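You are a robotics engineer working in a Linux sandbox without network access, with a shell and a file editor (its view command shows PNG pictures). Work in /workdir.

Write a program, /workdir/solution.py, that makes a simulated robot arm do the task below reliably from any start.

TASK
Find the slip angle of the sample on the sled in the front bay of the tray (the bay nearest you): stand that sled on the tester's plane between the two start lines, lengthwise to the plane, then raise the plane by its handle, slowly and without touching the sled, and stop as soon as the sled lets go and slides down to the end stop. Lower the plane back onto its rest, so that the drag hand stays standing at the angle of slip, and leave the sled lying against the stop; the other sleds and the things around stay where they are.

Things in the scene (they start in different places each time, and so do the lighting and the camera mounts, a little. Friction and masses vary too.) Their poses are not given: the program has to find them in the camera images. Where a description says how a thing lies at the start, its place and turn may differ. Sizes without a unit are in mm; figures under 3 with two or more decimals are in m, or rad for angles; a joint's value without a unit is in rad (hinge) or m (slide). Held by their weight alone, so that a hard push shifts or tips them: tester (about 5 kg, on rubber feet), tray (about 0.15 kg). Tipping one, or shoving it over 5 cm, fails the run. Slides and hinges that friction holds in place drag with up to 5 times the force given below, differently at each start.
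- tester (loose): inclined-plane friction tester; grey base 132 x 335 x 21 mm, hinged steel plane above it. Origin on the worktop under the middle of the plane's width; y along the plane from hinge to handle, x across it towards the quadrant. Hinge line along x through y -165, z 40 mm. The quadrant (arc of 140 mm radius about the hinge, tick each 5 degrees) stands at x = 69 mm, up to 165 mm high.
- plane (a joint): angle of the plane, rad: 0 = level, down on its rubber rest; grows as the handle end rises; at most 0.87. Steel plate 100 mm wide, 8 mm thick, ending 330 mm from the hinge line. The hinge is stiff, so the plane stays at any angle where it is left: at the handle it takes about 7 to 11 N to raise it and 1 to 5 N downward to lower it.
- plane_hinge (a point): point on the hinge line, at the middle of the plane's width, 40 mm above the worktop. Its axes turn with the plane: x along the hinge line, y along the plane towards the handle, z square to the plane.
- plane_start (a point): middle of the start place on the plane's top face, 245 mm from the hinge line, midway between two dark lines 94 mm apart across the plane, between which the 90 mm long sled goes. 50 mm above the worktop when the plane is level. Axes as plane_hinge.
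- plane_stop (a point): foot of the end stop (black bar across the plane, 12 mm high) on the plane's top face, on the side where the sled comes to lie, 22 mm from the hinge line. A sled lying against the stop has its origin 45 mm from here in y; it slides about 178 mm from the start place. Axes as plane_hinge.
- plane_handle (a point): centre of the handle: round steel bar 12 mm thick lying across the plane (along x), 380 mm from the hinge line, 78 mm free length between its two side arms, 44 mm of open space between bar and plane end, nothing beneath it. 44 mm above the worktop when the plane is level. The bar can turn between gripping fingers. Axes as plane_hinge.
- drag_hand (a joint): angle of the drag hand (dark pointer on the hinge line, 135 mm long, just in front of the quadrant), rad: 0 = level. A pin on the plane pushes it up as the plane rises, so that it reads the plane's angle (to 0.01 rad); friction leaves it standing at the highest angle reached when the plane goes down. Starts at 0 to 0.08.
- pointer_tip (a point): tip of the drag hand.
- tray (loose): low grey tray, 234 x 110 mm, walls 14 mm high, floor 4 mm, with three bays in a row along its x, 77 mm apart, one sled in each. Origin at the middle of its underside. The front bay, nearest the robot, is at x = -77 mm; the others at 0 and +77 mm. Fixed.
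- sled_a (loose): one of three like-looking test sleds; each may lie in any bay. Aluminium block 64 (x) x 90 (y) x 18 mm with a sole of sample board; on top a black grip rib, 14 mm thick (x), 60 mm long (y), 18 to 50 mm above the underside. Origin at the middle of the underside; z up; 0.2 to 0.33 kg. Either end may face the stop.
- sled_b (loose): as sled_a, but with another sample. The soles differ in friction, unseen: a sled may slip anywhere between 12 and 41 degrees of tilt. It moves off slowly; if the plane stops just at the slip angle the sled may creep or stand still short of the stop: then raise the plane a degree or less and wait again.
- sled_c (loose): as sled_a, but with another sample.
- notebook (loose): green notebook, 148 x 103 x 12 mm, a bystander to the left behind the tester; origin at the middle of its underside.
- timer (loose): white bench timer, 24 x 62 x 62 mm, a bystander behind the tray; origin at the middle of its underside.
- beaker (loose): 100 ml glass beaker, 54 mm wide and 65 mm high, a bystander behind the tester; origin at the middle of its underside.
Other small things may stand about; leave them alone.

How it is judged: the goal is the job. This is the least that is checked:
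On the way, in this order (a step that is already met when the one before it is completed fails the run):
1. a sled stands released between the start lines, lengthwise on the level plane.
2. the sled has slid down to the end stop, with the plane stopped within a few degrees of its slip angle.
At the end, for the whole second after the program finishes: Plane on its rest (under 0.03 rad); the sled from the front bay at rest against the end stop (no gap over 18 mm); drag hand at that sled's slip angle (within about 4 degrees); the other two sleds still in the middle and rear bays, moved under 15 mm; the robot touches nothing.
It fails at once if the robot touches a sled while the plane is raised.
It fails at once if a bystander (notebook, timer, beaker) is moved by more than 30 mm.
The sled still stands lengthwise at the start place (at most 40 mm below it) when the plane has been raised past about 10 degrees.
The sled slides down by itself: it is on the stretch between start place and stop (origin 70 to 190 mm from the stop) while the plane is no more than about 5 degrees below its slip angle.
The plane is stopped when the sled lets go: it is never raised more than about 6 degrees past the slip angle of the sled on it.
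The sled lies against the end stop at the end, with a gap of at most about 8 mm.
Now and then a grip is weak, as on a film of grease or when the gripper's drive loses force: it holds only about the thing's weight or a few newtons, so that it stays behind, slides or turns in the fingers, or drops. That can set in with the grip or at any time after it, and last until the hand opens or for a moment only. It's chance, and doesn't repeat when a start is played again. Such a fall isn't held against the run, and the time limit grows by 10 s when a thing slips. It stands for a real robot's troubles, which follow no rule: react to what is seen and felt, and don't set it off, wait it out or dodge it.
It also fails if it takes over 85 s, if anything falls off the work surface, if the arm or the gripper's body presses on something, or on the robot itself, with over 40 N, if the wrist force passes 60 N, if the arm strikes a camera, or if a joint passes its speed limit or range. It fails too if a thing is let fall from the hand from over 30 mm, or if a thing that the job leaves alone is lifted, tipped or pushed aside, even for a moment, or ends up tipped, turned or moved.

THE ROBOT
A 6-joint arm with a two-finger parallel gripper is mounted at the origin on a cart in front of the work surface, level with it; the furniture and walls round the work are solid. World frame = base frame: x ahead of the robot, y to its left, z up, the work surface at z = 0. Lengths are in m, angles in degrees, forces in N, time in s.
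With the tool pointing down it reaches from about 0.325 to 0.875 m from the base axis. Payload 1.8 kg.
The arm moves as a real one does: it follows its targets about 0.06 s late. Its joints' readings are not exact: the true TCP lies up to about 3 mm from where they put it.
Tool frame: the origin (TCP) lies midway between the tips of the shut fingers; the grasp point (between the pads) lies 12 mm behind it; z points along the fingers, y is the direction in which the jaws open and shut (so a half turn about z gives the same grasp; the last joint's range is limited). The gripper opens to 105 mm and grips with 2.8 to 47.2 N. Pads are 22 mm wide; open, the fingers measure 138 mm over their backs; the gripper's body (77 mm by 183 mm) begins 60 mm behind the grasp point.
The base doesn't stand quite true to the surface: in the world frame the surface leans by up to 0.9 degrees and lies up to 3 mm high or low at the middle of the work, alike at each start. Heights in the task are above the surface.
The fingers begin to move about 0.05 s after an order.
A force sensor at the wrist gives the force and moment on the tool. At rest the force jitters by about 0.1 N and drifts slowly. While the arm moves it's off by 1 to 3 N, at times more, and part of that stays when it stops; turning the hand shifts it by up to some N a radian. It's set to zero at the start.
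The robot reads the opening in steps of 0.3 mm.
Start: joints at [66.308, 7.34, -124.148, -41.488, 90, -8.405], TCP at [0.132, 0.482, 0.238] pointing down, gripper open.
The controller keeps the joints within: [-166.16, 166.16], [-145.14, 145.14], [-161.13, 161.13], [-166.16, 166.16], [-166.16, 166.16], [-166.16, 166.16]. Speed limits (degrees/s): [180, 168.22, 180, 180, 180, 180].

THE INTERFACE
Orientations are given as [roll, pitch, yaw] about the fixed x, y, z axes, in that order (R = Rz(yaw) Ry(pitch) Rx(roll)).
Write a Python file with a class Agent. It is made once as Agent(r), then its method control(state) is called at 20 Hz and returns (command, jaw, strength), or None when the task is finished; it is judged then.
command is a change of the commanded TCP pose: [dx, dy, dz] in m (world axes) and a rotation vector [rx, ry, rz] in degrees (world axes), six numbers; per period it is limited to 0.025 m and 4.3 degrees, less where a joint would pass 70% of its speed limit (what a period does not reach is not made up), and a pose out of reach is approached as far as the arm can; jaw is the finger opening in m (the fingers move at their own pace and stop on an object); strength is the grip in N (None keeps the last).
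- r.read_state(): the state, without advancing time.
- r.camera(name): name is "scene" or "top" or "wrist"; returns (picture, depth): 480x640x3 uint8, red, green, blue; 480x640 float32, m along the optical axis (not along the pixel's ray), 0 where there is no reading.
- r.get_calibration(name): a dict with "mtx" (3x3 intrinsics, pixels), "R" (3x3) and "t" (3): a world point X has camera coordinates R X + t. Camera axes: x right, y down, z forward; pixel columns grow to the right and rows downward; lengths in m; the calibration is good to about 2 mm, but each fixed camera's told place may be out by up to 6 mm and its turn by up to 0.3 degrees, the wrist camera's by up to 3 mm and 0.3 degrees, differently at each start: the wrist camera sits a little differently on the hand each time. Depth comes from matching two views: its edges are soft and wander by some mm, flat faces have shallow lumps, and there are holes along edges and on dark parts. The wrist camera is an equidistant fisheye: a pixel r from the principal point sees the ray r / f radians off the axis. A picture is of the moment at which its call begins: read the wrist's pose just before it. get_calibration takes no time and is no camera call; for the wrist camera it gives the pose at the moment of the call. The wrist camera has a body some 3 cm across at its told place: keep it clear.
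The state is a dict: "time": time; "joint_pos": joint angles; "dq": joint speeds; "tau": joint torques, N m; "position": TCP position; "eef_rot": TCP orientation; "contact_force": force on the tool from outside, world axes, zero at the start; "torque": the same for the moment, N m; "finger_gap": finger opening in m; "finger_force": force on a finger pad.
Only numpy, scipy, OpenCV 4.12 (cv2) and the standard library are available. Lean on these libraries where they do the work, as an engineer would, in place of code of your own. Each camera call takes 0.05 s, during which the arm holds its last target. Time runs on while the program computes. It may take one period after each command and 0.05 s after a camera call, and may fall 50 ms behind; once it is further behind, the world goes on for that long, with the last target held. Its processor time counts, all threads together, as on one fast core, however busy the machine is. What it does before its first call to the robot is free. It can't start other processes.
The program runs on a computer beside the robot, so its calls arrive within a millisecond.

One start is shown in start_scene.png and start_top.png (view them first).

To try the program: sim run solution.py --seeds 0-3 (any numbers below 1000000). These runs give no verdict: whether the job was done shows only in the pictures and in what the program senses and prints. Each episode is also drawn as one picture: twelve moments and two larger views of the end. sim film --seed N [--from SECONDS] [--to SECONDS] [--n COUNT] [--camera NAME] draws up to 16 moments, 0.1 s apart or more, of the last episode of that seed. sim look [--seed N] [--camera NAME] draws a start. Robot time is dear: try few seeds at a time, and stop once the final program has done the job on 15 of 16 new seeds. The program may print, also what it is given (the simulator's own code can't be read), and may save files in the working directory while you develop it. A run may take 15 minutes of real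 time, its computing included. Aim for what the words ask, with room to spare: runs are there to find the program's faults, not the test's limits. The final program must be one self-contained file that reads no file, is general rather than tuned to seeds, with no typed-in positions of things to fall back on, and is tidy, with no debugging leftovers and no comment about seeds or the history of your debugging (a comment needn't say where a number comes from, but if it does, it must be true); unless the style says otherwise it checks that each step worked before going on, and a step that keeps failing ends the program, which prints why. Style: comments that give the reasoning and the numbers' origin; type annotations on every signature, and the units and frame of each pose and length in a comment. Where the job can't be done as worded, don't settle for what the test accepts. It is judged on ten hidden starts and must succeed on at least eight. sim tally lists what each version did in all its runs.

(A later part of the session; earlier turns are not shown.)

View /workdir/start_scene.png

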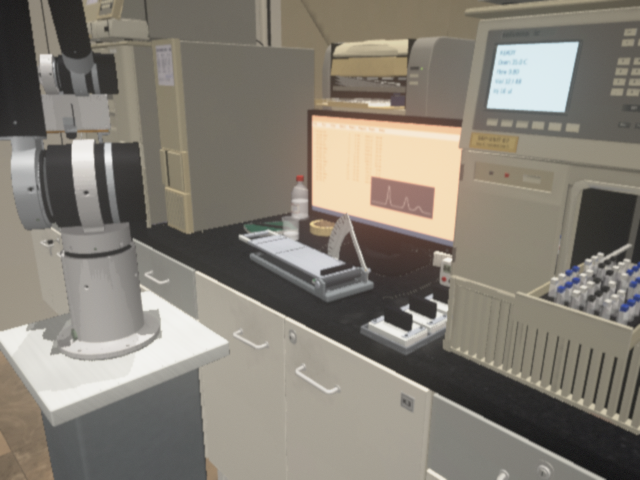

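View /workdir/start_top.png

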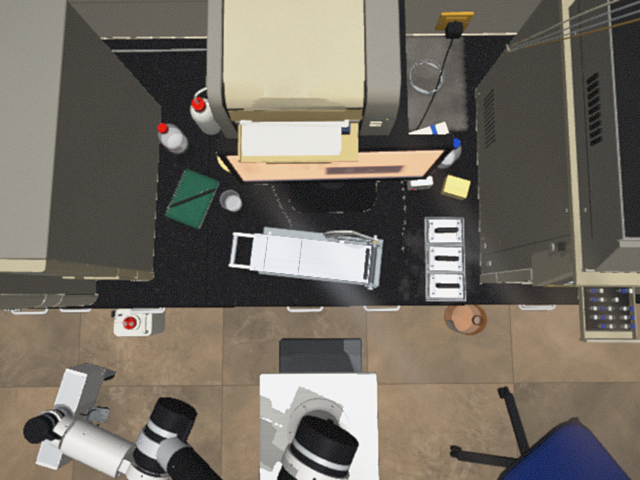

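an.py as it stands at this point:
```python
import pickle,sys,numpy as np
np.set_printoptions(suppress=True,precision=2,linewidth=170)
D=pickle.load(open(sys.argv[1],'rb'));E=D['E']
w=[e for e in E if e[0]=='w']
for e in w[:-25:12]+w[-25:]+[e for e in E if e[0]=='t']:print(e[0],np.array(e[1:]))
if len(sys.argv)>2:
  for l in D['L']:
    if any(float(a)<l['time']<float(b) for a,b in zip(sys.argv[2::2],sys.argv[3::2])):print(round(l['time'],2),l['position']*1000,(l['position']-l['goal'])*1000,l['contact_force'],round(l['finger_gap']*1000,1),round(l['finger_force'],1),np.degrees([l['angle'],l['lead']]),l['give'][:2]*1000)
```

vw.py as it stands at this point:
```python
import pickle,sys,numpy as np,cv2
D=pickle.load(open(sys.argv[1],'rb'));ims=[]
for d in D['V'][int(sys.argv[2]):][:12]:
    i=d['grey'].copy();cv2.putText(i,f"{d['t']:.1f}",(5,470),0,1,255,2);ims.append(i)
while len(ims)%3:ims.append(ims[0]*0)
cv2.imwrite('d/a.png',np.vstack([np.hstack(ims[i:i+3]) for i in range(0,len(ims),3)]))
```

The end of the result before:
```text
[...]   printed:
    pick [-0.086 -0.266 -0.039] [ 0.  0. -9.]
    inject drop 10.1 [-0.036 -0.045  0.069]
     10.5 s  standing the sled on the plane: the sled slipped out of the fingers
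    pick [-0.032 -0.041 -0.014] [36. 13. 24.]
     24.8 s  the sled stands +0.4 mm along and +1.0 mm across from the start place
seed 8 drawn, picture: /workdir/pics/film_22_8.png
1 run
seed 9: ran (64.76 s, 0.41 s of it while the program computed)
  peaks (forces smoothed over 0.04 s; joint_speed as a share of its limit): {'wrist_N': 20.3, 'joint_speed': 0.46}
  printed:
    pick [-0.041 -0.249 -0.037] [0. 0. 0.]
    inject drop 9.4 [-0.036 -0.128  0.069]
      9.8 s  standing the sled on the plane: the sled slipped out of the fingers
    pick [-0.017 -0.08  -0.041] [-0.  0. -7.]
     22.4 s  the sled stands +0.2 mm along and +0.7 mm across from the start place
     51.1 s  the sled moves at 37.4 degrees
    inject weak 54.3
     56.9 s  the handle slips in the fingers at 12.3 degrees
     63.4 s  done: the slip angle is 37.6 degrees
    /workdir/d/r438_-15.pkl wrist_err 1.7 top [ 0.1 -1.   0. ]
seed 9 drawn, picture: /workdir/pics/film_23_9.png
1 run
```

View /workdir/pics/film_22_8.png

```bash
cd /workdir; python3 an.py d/r452_-80.pkl | tail -n +28 | cut -c1-70 | tail -90; python3 - <<'E'
import pickle,numpy as np
np.set_printoptions(suppress=True,precision=1,linewidth=170)
D=pickle.load(open('d/r452_-80.pkl','rb'))
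for l in D['L'][::3]:
  if 12<l['time']<26.5 or 76<l['time']<87:print(round(l['time'],2),l['position']*1000,l['contact_force'],round(l['finger_gap']*1000,1),round(l['finger_force'],1),np.degrees([l['angle'],l['lead']]))
E
python3 vw.py d/r452_-80.pkl 4
```

View /workdir/d/a.png

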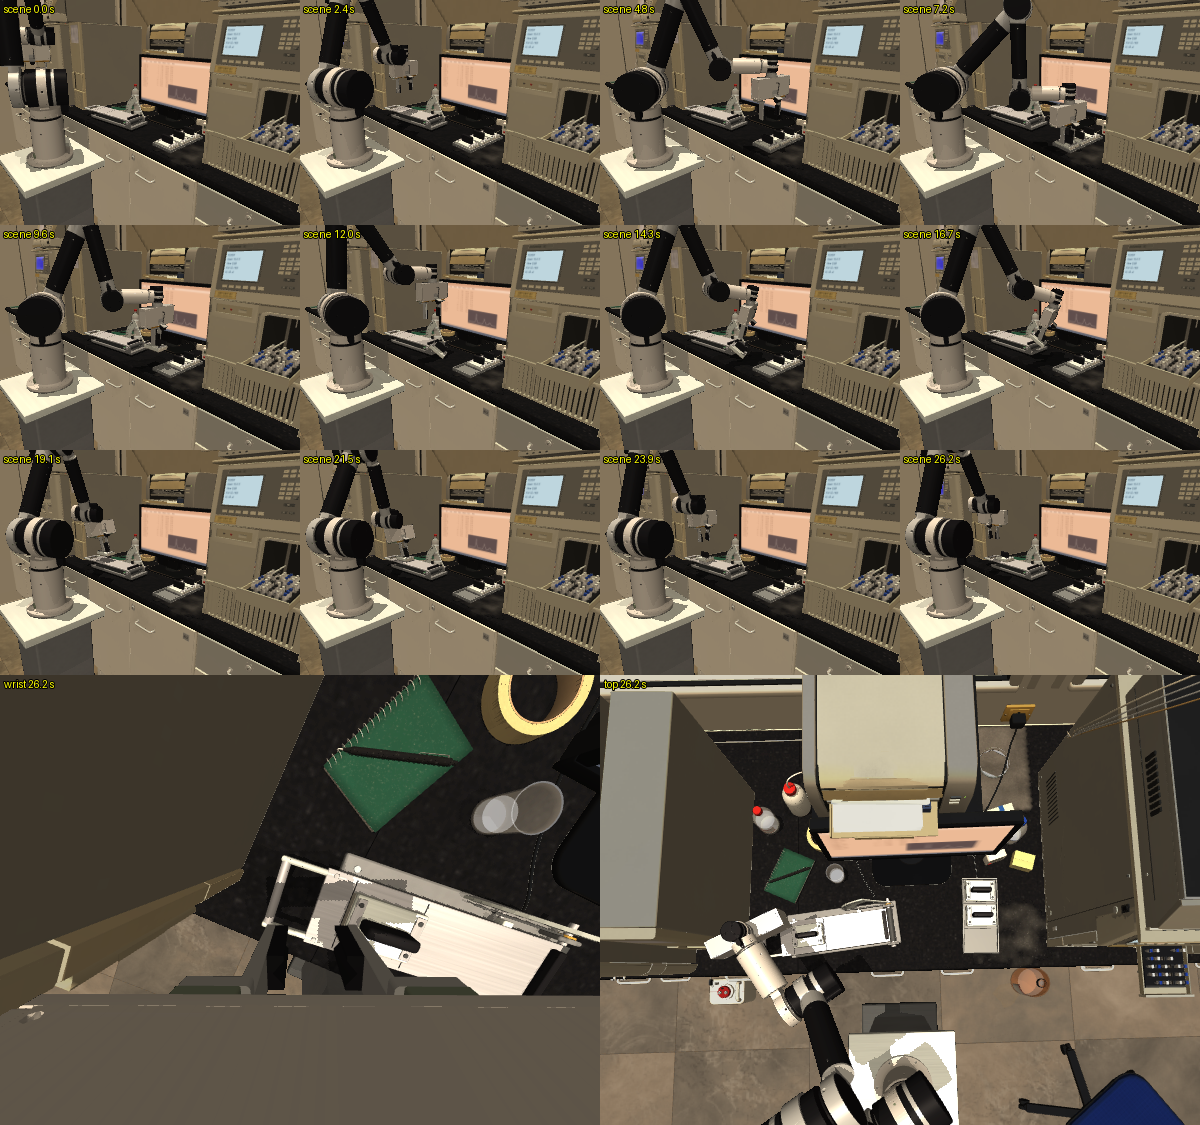

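```text
w [ 62.2   33.85  34.59   2.25   2.04  -1.19   1.31 -10.41]
w [ 62.3   34.    34.73   2.25   1.94  -1.36   1.31 -10.47]
w [62.4  34.14 34.87  2.5   2.   -1.91  1.62 -9.91]
w [62.5  34.27 35.01  2.75  2.07 -1.87  1.67 -9.93]
w [ 62.6   34.42  35.15   2.5    2.    -1.87   1.48 -10.12]
w [ 62.7   34.55  35.29   2.75   2.07  -1.41   1.77 -10.39]
w [ 62.8   34.69  35.43   2.5    2.02  -1.77   1.39 -10.04]
w [62.9  34.82 35.57  2.25  2.06 -1.66  1.53 -9.94]
w [ 63.    34.97  35.71   2.5    2.    -1.48   1.58 -10.25]
w [ 63.1   35.09  35.85   2.25   2.1   -1.54   1.48 -10.25]
w [63.2  35.19 35.99  3.    3.   -0.6   1.81 -7.32]
w [63.3  35.2  36.13  2.25  4.35  0.22  2.   -6.53]
w [65.3  35.4  35.4  35.5  -1.28  8.19 -6.95  2.58]
t [ 43.8    9.02   8.97   3.25   0.     5.04   6.07 -10.47]
t [ 43.85   9.02   8.97   3.25   0.     4.55   5.01 -10.25]
t [ 43.9    9.02   8.97   3.25   0.     3.94   5.06 -10.16]
t [65.45 35.16 35.4  34.5   0.    7.4  -8.66  1.5 ]
t [65.6  35.19 35.4  34.5   0.    7.24 -8.58  1.55]
t [65.75 35.18 35.4  34.5   0.    5.25 -7.49  3.08]
t [65.9  35.11 35.4  34.75  0.    3.48 -4.97  3.16]
t [66.05 35.1  35.4  34.75  0.    3.14 -5.07  3.02]
t [66.2  35.1  35.4  34.75  0.    3.06 -5.08  2.95]
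t [66.35 35.1  35.4  34.75  0.    3.1  -5.05  2.98]
t [66.9  35.1  35.9  34.75  0.    3.14 -5.05  2.88]
t [67.05 35.1  35.9  34.75  0.    3.04 -5.12  2.92]
t [67.2  35.1  35.9  34.75  0.    3.19 -5.02  2.94]
t [67.35 35.1  35.9  34.75  0.    3.13 -5.1   2.96]
t [67.5  35.11 35.9  34.75  0.    3.15 -5.08  2.88]
t [67.65 35.12 35.9  34.75  0.    3.25 -5.07  2.85]
t [67.8  35.11 35.9  34.75  0.    3.19 -5.13  2.84]
t [68.35 35.4  36.4  34.25  0.    5.46  4.46 -8.75]
t [68.5  35.41 36.4  36.25  0.    5.51  4.51 -8.79]
t [68.65 35.42 36.4  34.    0.    5.44  4.54 -8.71]
t [68.8  35.43 36.4  34.    0.    5.45  4.59 -8.64]
t [68.95 35.42 36.4  36.25  0.    5.44  4.58 -8.68]
t [69.1  35.42 36.4  34.    0.    6.37  6.31 -7.53]
t [69.25 35.42 36.4  36.25  0.    6.39  6.28 -7.58]
t [69.8  35.64 36.9  36.    0.    6.62  6.43 -8.93]
t [69.95 35.65 36.9  35.75  0.    6.8   6.4  -8.84]
t [70.1  35.66 36.9  35.75  0.    6.41  4.66 -8.86]
t [70.25 35.65 36.9  35.75  0.    6.3   3.48 -8.95]
t [70.4  35.66 36.9  36.    0.    6.17  3.55 -8.91]
t [70.55 35.68 36.9  35.75  0.    6.22  3.55 -9.03]
t [70.7  35.67 36.9  36.    0.    5.37  1.52 -9.04]
t [71.25 35.95 37.4  35.    0.    2.82  3.57 -9.15]
t [71.4  35.97 37.4  35.    0.    2.81  3.82 -9.25]
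t [71.55 35.96 37.4  34.75  0.    2.86  3.87 -9.16]
t [71.7  35.94 37.4  35.    0.    2.8   3.76 -9.16]
t [71.85 35.96 37.4  34.75  0.    2.88  3.77 -9.24]
t [72.   35.96 37.4  34.75  0.    2.49  2.23 -9.22]
t [72.15 35.97 37.4  35.    0.    2.39  2.15 -9.15]
t [72.7  36.37 37.9  36.5   0.    1.61  2.39 -9.38]
t [72.85 36.39 37.9  36.25  0.    1.62  2.36 -9.29]
t [73.   36.38 37.9  36.5   0.    1.64  2.39 -9.23]
t [73.15 36.39 37.9  36.25  0.    1.65  2.39 -9.22]
t [73.3  36.38 37.9  36.5   0.    1.55  2.4  -9.34]
t [73.45 36.37 37.9  36.5   0.    1.59  2.32 -9.32]
t [73.6  36.39 37.9  36.25  0.    1.63  2.35 -9.33]
t [74.15 36.85 38.4  35.25  0.    1.24  1.49 -9.46]
t [74.3  36.86 38.4  35.25  0.    1.19  1.51 -9.41]
t [74.45 36.86 38.4  35.    0.    1.28  1.51 -9.51]
t [74.6  36.85 38.4  35.    0.    1.21  1.51 -9.47]
t [74.75 36.87 38.4  35.    0.    1.24  1.56 -9.57]
t [74.9  36.87 38.4  35.    0.    1.28  1.48 -9.48]
t [75.05 36.85 38.4  35.25  0.    1.23  1.58 -9.37]
t [75.6  37.33 38.9  33.75  0.    0.55  1.49 -9.62]
t [75.75 37.36 38.9  36.25  0.    0.7   1.57 -9.67]
t [75.9  37.34 38.9  36.25  0.    0.66  1.64 -9.67]
t [76.05 37.35 38.9  36.25  0.    0.76  1.64 -9.67]
t [76.2  37.36 38.9  36.    0.    0.76  1.7  -9.72]
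t [76.35 37.34 38.9  36.25  0.    0.7   1.69 -9.65]
t [76.5  37.35 38.9  34.    0.    0.69  1.57 -9.66]
t [77.05 37.82 39.4  54.75  0.    0.19  1.61 -9.29]
t [77.2  37.84 39.4  78.25  0.    0.27  1.6  -9.26]
t [ 77.35  37.82  39.4  111.5    0.     0.19   1.64  -9.04]
t [ 77.5   37.82  39.4  158.     0.     0.18   1.59  -8.89]
t [ 77.65  37.85  39.4  180.75   0.    -0.31   1.76  -7.21]
t [ 77.8   37.84  39.4  180.75   0.    -0.29   1.76  -7.18]
t [ 77.95  37.84  39.4  181.     0.    -0.36   1.8   -7.13]
t [ 78.1   37.84  39.4  180.75   0.    -0.32   1.72  -7.11]
t [ 78.25  37.85  39.4  180.75   0.    -0.31   1.69  -7.18]
t [ 78.4   37.84  39.4  181.     0.    -0.37   1.7   -7.12]
t [ 90.65   0.01  -0.63 180.     0.    -0.05   0.03  -0.19]
12.07 [ 425.2 -310.4   30.9] [-0.2 -0.   0.1] 35.9 0.0 [0. 0.]
12.22 [ 425.1 -310.4   30.9] [-0.3  1.2 -3.2] 13.9 35.0 [0. 0.]
12.38 [ 425.2 -310.4   30.9] [-0.1  0.  -2.4] 13.9 35.0 [0. 0.]
12.53 [ 425.2 -310.4   30.9] [-0.2 -0.  -2.4] 13.9 35.0 [0. 0.]
12.68 [ 424.3 -309.5   32.1] [-0.7 -0.1 -3.1] 13.9 35.0 [0. 0.]
12.82 [ 424.1 -309.3   46.5] [-1.4  0.5 -3.1] 13.9 35.0 [0. 0.]
12.97 [ 424.7 -310.    69.6] [-0.4 -0.5 -2.8] 13.9 35.0 [0. 0.]
13.12 [ 423.5 -308.8   91.2] [ 1.2  0.9 -2.5] 13.9 35.0 [0. 0.]
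13.28 [ 421.8 -307.1  106.3] [-0.5 -0.5 -3.3] 13.9 35.0 [0. 0.]
13.43 [ 423.5 -308.8  113.9] [-0.4 -0.1 -2.5] 13.9 35.0 [0. 0.]
13.57 [ 424.2 -309.4  114.4] [-0.2  0.  -2.9] 13.9 35.0 [0. 0.]
13.78 [ 424.7 -309.9  114.8] [-0.2 -0.1 -2.4] 13.9 35.0 [0. 0.]
13.93 [ 424.5 -309.4  115. ] [ 0.2 -2.6 -2.1] 13.9 35.0 [0. 0.]
14.07 [ 422.3 -288.4  114.1] [-0.9 -1.2 -2.9] 13.9 35.0 [0. 0.]
14.22 [ 421.2 -249.2  114.1] [-0.5 -2.  -2.4] 13.9 35.0 [0. 0.]
14.38 [ 419.9 -204.2  113.9] [-1.7 -1.2 -1.6] 13.9 35.0 [0. 0.]
14.53 [ 418.5 -159.1  113.3] [-0.4  0.6 -1.6] 13.9 35.0 [0. 0.]
14.68 [ 417.8 -114.2  112.6] [ 0.2 -1.6 -2.1] 13.9 35.0 [0. 0.]
14.82 [418.8 -69.2 111.8] [-0.8 -0.  -3.1] 13.9 35.0 [0. 0.]
14.97 [421.2 -24.1 111.6] [-1.9 -0.2 -2.5] 13.9 35.0 [0. 0.]
15.12 [421.8  21.3 112. ] [ 1.4  1.1 -2.5] 13.9 35.0 [0. 0.]
15.28 [424.6  66.  112.8] [ 0.2 -0.1 -3. ] 13.9 35.0 [0. 0.]
15.43 [433.2 108.2 112.1] [ 0.2  1.5 -3.3] 13.9 35.0 [0. 0.]
15.57 [447.8 140.6 111.5] [-0.7  1.3 -3.4] 13.9 35.0 [0. 0.]
15.72 [458.  155.9 110.5] [ 0.6  1.  -2.3] 13.9 35.0 [0. 0.]
15.88 [460.  159.2 108.8] [ 0.  -0.2 -3. ] 13.9 35.0 [0. 0.]
16.02 [459.9 159.6 108.1] [-0.1 -0.1 -2.4] 13.9 35.0 [0. 0.]
16.18 [459.9 160.2 107.7] [-0.2 -0.2 -2.5] 13.9 35.0 [0. 0.]
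16.32 [459.8 160.6 107.4] [-0.1 -0.2 -2.7] 13.9 35.0 [0. 0.]
16.52 [459.7 160.7 107. ] [ 0.1 -0.1 -2.1] 13.9 35.0 [0. 0.]
16.68 [459.1 160.6 103.4] [ 0.2  0.1 -2.6] 13.9 35.0 [0. 0.]
16.82 [462.  161.2  96.6] [ 0.1  0.6 -2.2] 13.9 35.0 [0. 0.]
16.98 [461.7 161.1  86.2] [-0.7 -0.7 -2.5] 13.9 35.0 [0. 0.]
17.12 [460.1 160.8  82.2] [-2.1 -0.1  2. ] 13.9 18.0 [0. 0.]
17.27 [460.1 160.8  82.3] [ 0.6  0.3 -1.4] 13.9 17.9 [0. 0.]
17.43 [459.9 160.8  82.3] [ 1.1  0.5 -0.8] 13.9 17.9 [0. 0.]
17.57 [459.9 160.8  82.3] [ 0.8  0.3 -1.5] 13.9 17.9 [0. 0.]
17.73 [460.3 160.9  82.7] [-0.4  0.2 -1.9] 13.9 17.9 [0. 0.]
17.88 [460.5 162.5  81.9] [ 3.5 -0.5  2.3] 13.9 17.9 [0. 0.]
18.02 [458.6 164.9  78.1] [ 2.8 -0.5  1.7] 13.9 17.9 [0. 0.]
18.18 [458.1 167.4  75.6] [-0.1 -1.4  1.8] 13.9 17.9 [0. 0.]
18.32 [458.4 169.2  74.2] [-2.9 -0.6  1.7] 13.9 17.9 [0. 0.]
18.48 [459.1 169.9  74. ] [-0.6  0.1 -1.7] 13.9 17.9 [0. 0.]
18.62 [459.7 170.1  74.4] [-0.5 -0.1 -1.8] 13.9 17.9 [0. 0.]
18.77 [460.  170.1  74.5] [-0.6 -0.  -1.7] 13.9 17.9 [0. 0.]
18.93 [460.1 170.2  74.6] [-0.8 -0.1 -1.8] 13.9 17.9 [0. 0.]
19.07 [460.5 170.3  75. ] [-0.8 -0.  -1.5] 13.9 17.9 [0. 0.]
19.23 [460.6 170.3  74.2] [-3.1  0.2  1.7] 13.9 17.9 [0. 0.]
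19.38 [460.6 170.3  73.2] [-1.9  0.2  2. ] 13.9 17.9 [0. 0.]
19.52 [460.6 170.3  72.4] [-1.7  0.1  2.1] 13.9 17.9 [0. 0.]
19.68 [460.5 170.2  71.6] [-0.   0.2  0.2] 18.1 0.0 [0. 0.]
19.82 [460.5 170.2  71.6] [-0.  -0.   0.1] 37.8 0.0 [0. 0.]
19.98 [460.5 170.2  71.6] [-0.1  0.   0.2] 40.0 0.0 [0. 0.]
20.12 [457.7 169.7  76.8] [-0.2  0.2 -1. ] 40.0 0.0 [0. 0.]
20.27 [458.6 169.9 107.2] [-0.7 -0.5 -0.8] 40.0 0.0 [0. 0.]
20.43 [461.9 170.5 145.6] [0.5 1.  2.1] 40.0 0.0 [0. 0.]
20.57 [462.7 170.7 160.7] [ 0.3 -0.2  1.6] 40.0 0.0 [0. 0.]
20.73 [461.2 170.4 159.3] [-0.2  0.1  0.2] 40.0 0.0 [0. 0.]
20.88 [460.9 170.3 159. ] [-0.2 -0.   0.2] 44.2 0.0 [0. 0.]
21.02 [460.7 170.3 158.9] [-0.2  0.   0. ] 70.1 0.0 [0. 0.]
21.18 [460.6 170.3 158.8] [-0.1  0.  -0.1] 79.5 0.0 [0. 0.]
21.49 [461.3 170.4 159.3] [-0.   0.  -0.1] 80.1 0.0 [0. 0.]
21.64 [461.3 170.4 159.3] [-0.1  0.   0.1] 80.1 0.0 [0. 0.]
21.79 [461.6 169.5 159.3] [0.3 0.7 0.5] 80.1 0.0 [0. 0.]
21.94 [459.4 163.8 156.4] [-0.2  1.1  0.1] 80.1 0.0 [0. 0.]
22.09 [459.6 161.  157.2] [-0.4  0.  -0.1] 80.1 0.0 [0. 0.]
22.24 [459.8 160.4 158. ] [-0.3  0.3  0.2] 80.1 0.0 [0. 0.]
22.6 [459.7 160.1 158.2] [-0.3  0.3  0. ] 75.9 0.0 [0. 0.]
22.75 [460.6 160.3 159.1] [-0.4  0.7  0.1] 50.0 0.0 [0. 0.]
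22.9 [461.6 160.5 152.7] [0.2 1.4 0.7] 40.3 0.0 [0. 0.]
23.05 [461.  160.4 135.1] [-1.1  0.   0.5] 40.0 0.0 [0. 0.]
23.2 [460.9 160.3 116.3] [-0.4 -0.7 -0. ] 40.0 0.0 [0. 0.]
23.35 [460.9 160.3  98.2] [-0.9  0.4  0.2] 40.0 0.0 [0. 0.]
23.5 [460.4 160.3  82. ] [-0.3  0.6 -0.3] 40.0 0.0 [0. 0.]
23.65 [459.9 160.2  72.7] [ 0.2 -0.   0.3] 40.0 0.0 [0. 0.]
23.8 [460.3 160.2  71.4] [-0.1  0.2  0.5] 40.0 0.0 [0. 0.]
23.95 [460.3 160.2  71.5] [-0.2  0.2  0.2] 40.0 0.0 [0. 0.]
24.1 [460.3 160.2  71.5] [-0.2  0.1  0.1] 40.0 0.0 [0. 0.]
24.25 [460.3 160.2  71.5] [-0.2  0.1  0.1] 19.2 0.0 [0. 0.]
24.4 [460.3 160.2  71.5] [-0.9 -0.   1.1] 13.9 34.9 [0. 0.]
24.55 [460.3 160.2  71.5] [-0.8 -0.3  0.1] 13.9 7.8 [0. 0.]
24.7 [460.1 160.2  71.6] [ 1.4 -0.  -0.7] 13.9 6.9 [0. 0.]
24.85 [457.8 159.8  79.3] [ 0.8  0.4 -1.5] 13.9 6.8 [0. 0.]
25.0 [457.  159.6  95.3] [ 0.2 -0.7  0.2] 8.6 0.0 [0. 0.]
25.15 [458.2 160.  102.4] [-0.   0.3 -0.2] 14.7 0.0 [0. 0.]
25.3 [459.3 161.  103.1] [-0.1  0.1  0.3] 37.5 0.0 [0. 0.]
25.45 [459.4 161.1 102.8] [-0.   0.5  0.8] 40.0 0.0 [0. 0.]
25.6 [456.1 160.5 105.3] [-0.6 -1.1 -1.7] 40.0 0.0 [0. 0.]
25.75 [456.1 160.5 134.1] [-0.   1.1 -0.3] 40.0 0.0 [0. 0.]
25.9 [457.6 160.8 169.3] [-0.2 -0.5  1.9] 40.0 0.0 [0. 0.]
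26.05 [457.  160.6 181.5] [-0.3  0.1  0.7] 40.0 0.0 [0. 0.]
26.2 [456.2 160.5 180.9] [-0.1  0.2  0.1] 40.0 0.0 [0. 0.]
26.35 [456.2 160.5 180.9] [-0.1  0.1 -0.2] 51.7 0.0 [0. 0.]
76.3 [463.2 227.1 260.1] [ 0.9  6.8 -6.8] 11.1 45.0 [37.3 38.9]
76.7 [463.  226.8 260.4] [ 2.9  7.3 -6.6] 11.1 45.0 [37.4 39.3]
77.0 [463.1 225.2 262.7] [ 0.5  6.5 -6.6] 11.1 45.0 [37.8 39.4]
77.45 [463.1 225.1 262.7] [ 0.4  6.4 -6.2] 11.1 45.0 [37.8 39.4]
77.9 [463.2 225.1 262.8] [-0.1  5.5 -4.7] 11.1 45.0 [37.8 39.4]
78.35 [463.2 225.1 262.8] [-0.1  5.3 -4.7] 11.1 45.0 [37.8 39.3]
78.7 [463.2 225.1 262.8] [-0.1  5.4 -4.7] 11.1 45.0 [37.8 38.7]
79.0 [464.4 225.5 262.4] [-10.5   0.5   4.9] 11.1 45.0 [37.8 37.4]
79.3 [466.8 230.  256.8] [-10.7  -4.5   2.5] 11.1 45.0 [36.7 35.6]
79.6 [466.2 238.  245.3] [-11.7  -4.2   4.2] 11.1 45.0 [34.6 33.2]
79.9 [467.7 246.1 233.1] [-2.  -6.3  0.8] 12.5 2.9 [32.4 30.8]
80.2 [468.3 254.1 219.4] [-3.4 -6.2  2.6] 12.0 2.8 [29.9 28.4]
80.5 [468.6 262.1 205. ] [-2.4 -5.7  1.7] 12.0 2.8 [27.4 26. ]
80.8 [469.  269.3 190.2] [-0.1 -6.2  1.9] 12.0 2.8 [24.9 23.6]
81.1 [469.3 275.9 175.4] [ 0.6 -5.8  2.9] 12.0 2.8 [22.4 21.2]
81.4 [469.5 281.8 160.1] [ 1.8 -4.7  2.9] 12.0 2.8 [19.9 18.8]
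81.7 [469.3 287.  144.5] [ 1.4 -4.7  2.8] 12.0 2.8 [17.4 16.4]
82.0 [469.1 291.5 128.7] [ 0.3 -2.7  3.6] 12.0 2.8 [15. 14.]
82.3 [469.2 295.2 113.1] [-0.4 -2.4  3.8] 12.0 2.8 [12.6 11.6]
82.6 [469.4 298.2  97.5] [ 0.5 -1.2  4. ] 12.0 2.8 [10.2  9.2]
82.9 [469.4 300.6  81.7] [ 1.3 -0.9  3.6] 12.0 2.8 [7.9 6.8]
83.2 [468.8 302.3  65.6] [1.9 2.1 3.4] 12.0 2.8 [5.6 4.5]
83.5 [467.6 303.2  51.2] [2.2 4.9 3.6] 12.0 2.8 [3.6 2.9]
83.8 [467.7 303.8  42.1] [-2.5  1.3  3.4] 12.0 2.8 [2.3 1.9]
84.1 [469.  303.9  37.2] [-2.9 -3.6  3.4] 12.0 2.8 [1.7 1.2]
84.4 [469.3 304.   33.4] [-1.9 -4.2  3.6] 12.0 2.8 [1.2 0.7]
84.7 [469.5 304.   30.7] [-2.9 -4.7  3.6] 12.0 2.8 [0.8 0.3]
85.0 [469.5 304.   29.1] [-2.4 -4.7  3.5] 12.0 2.8 [0.5 0.1]
85.3 [469.5 304.   27.9] [-2.2 -4.7  3.3] 12.0 2.8 [ 0.4 -0.1]
85.6 [469.5 304.1  26.7] [-2.1 -5.   3.4] 12.0 2.8 [ 0.2 -0.3]
85.9 [469.6 304.1  25.5] [-1.7 -5.4  4.4] 12.0 2.8 [ 0.  -0.5]
86.2 [469.8 304.1  24.6] [-0.4 -5.6  4.5] 12.0 2.8 [ 0.  -0.7]
86.5 [469.9 304.   23.5] [-3.4 -8.7  9.7] 11.1 45.0 [-0.  -0.8]
86.65 [469.7 304.1  23.2] [ 0.1 -0.2  0.2] 30.0 0.0 [-0.  -0.8]
86.8 [469.7 304.2  23.2] [ 0.1 -0.2  0.3] 33.9 0.0 [-0. -0.]
```

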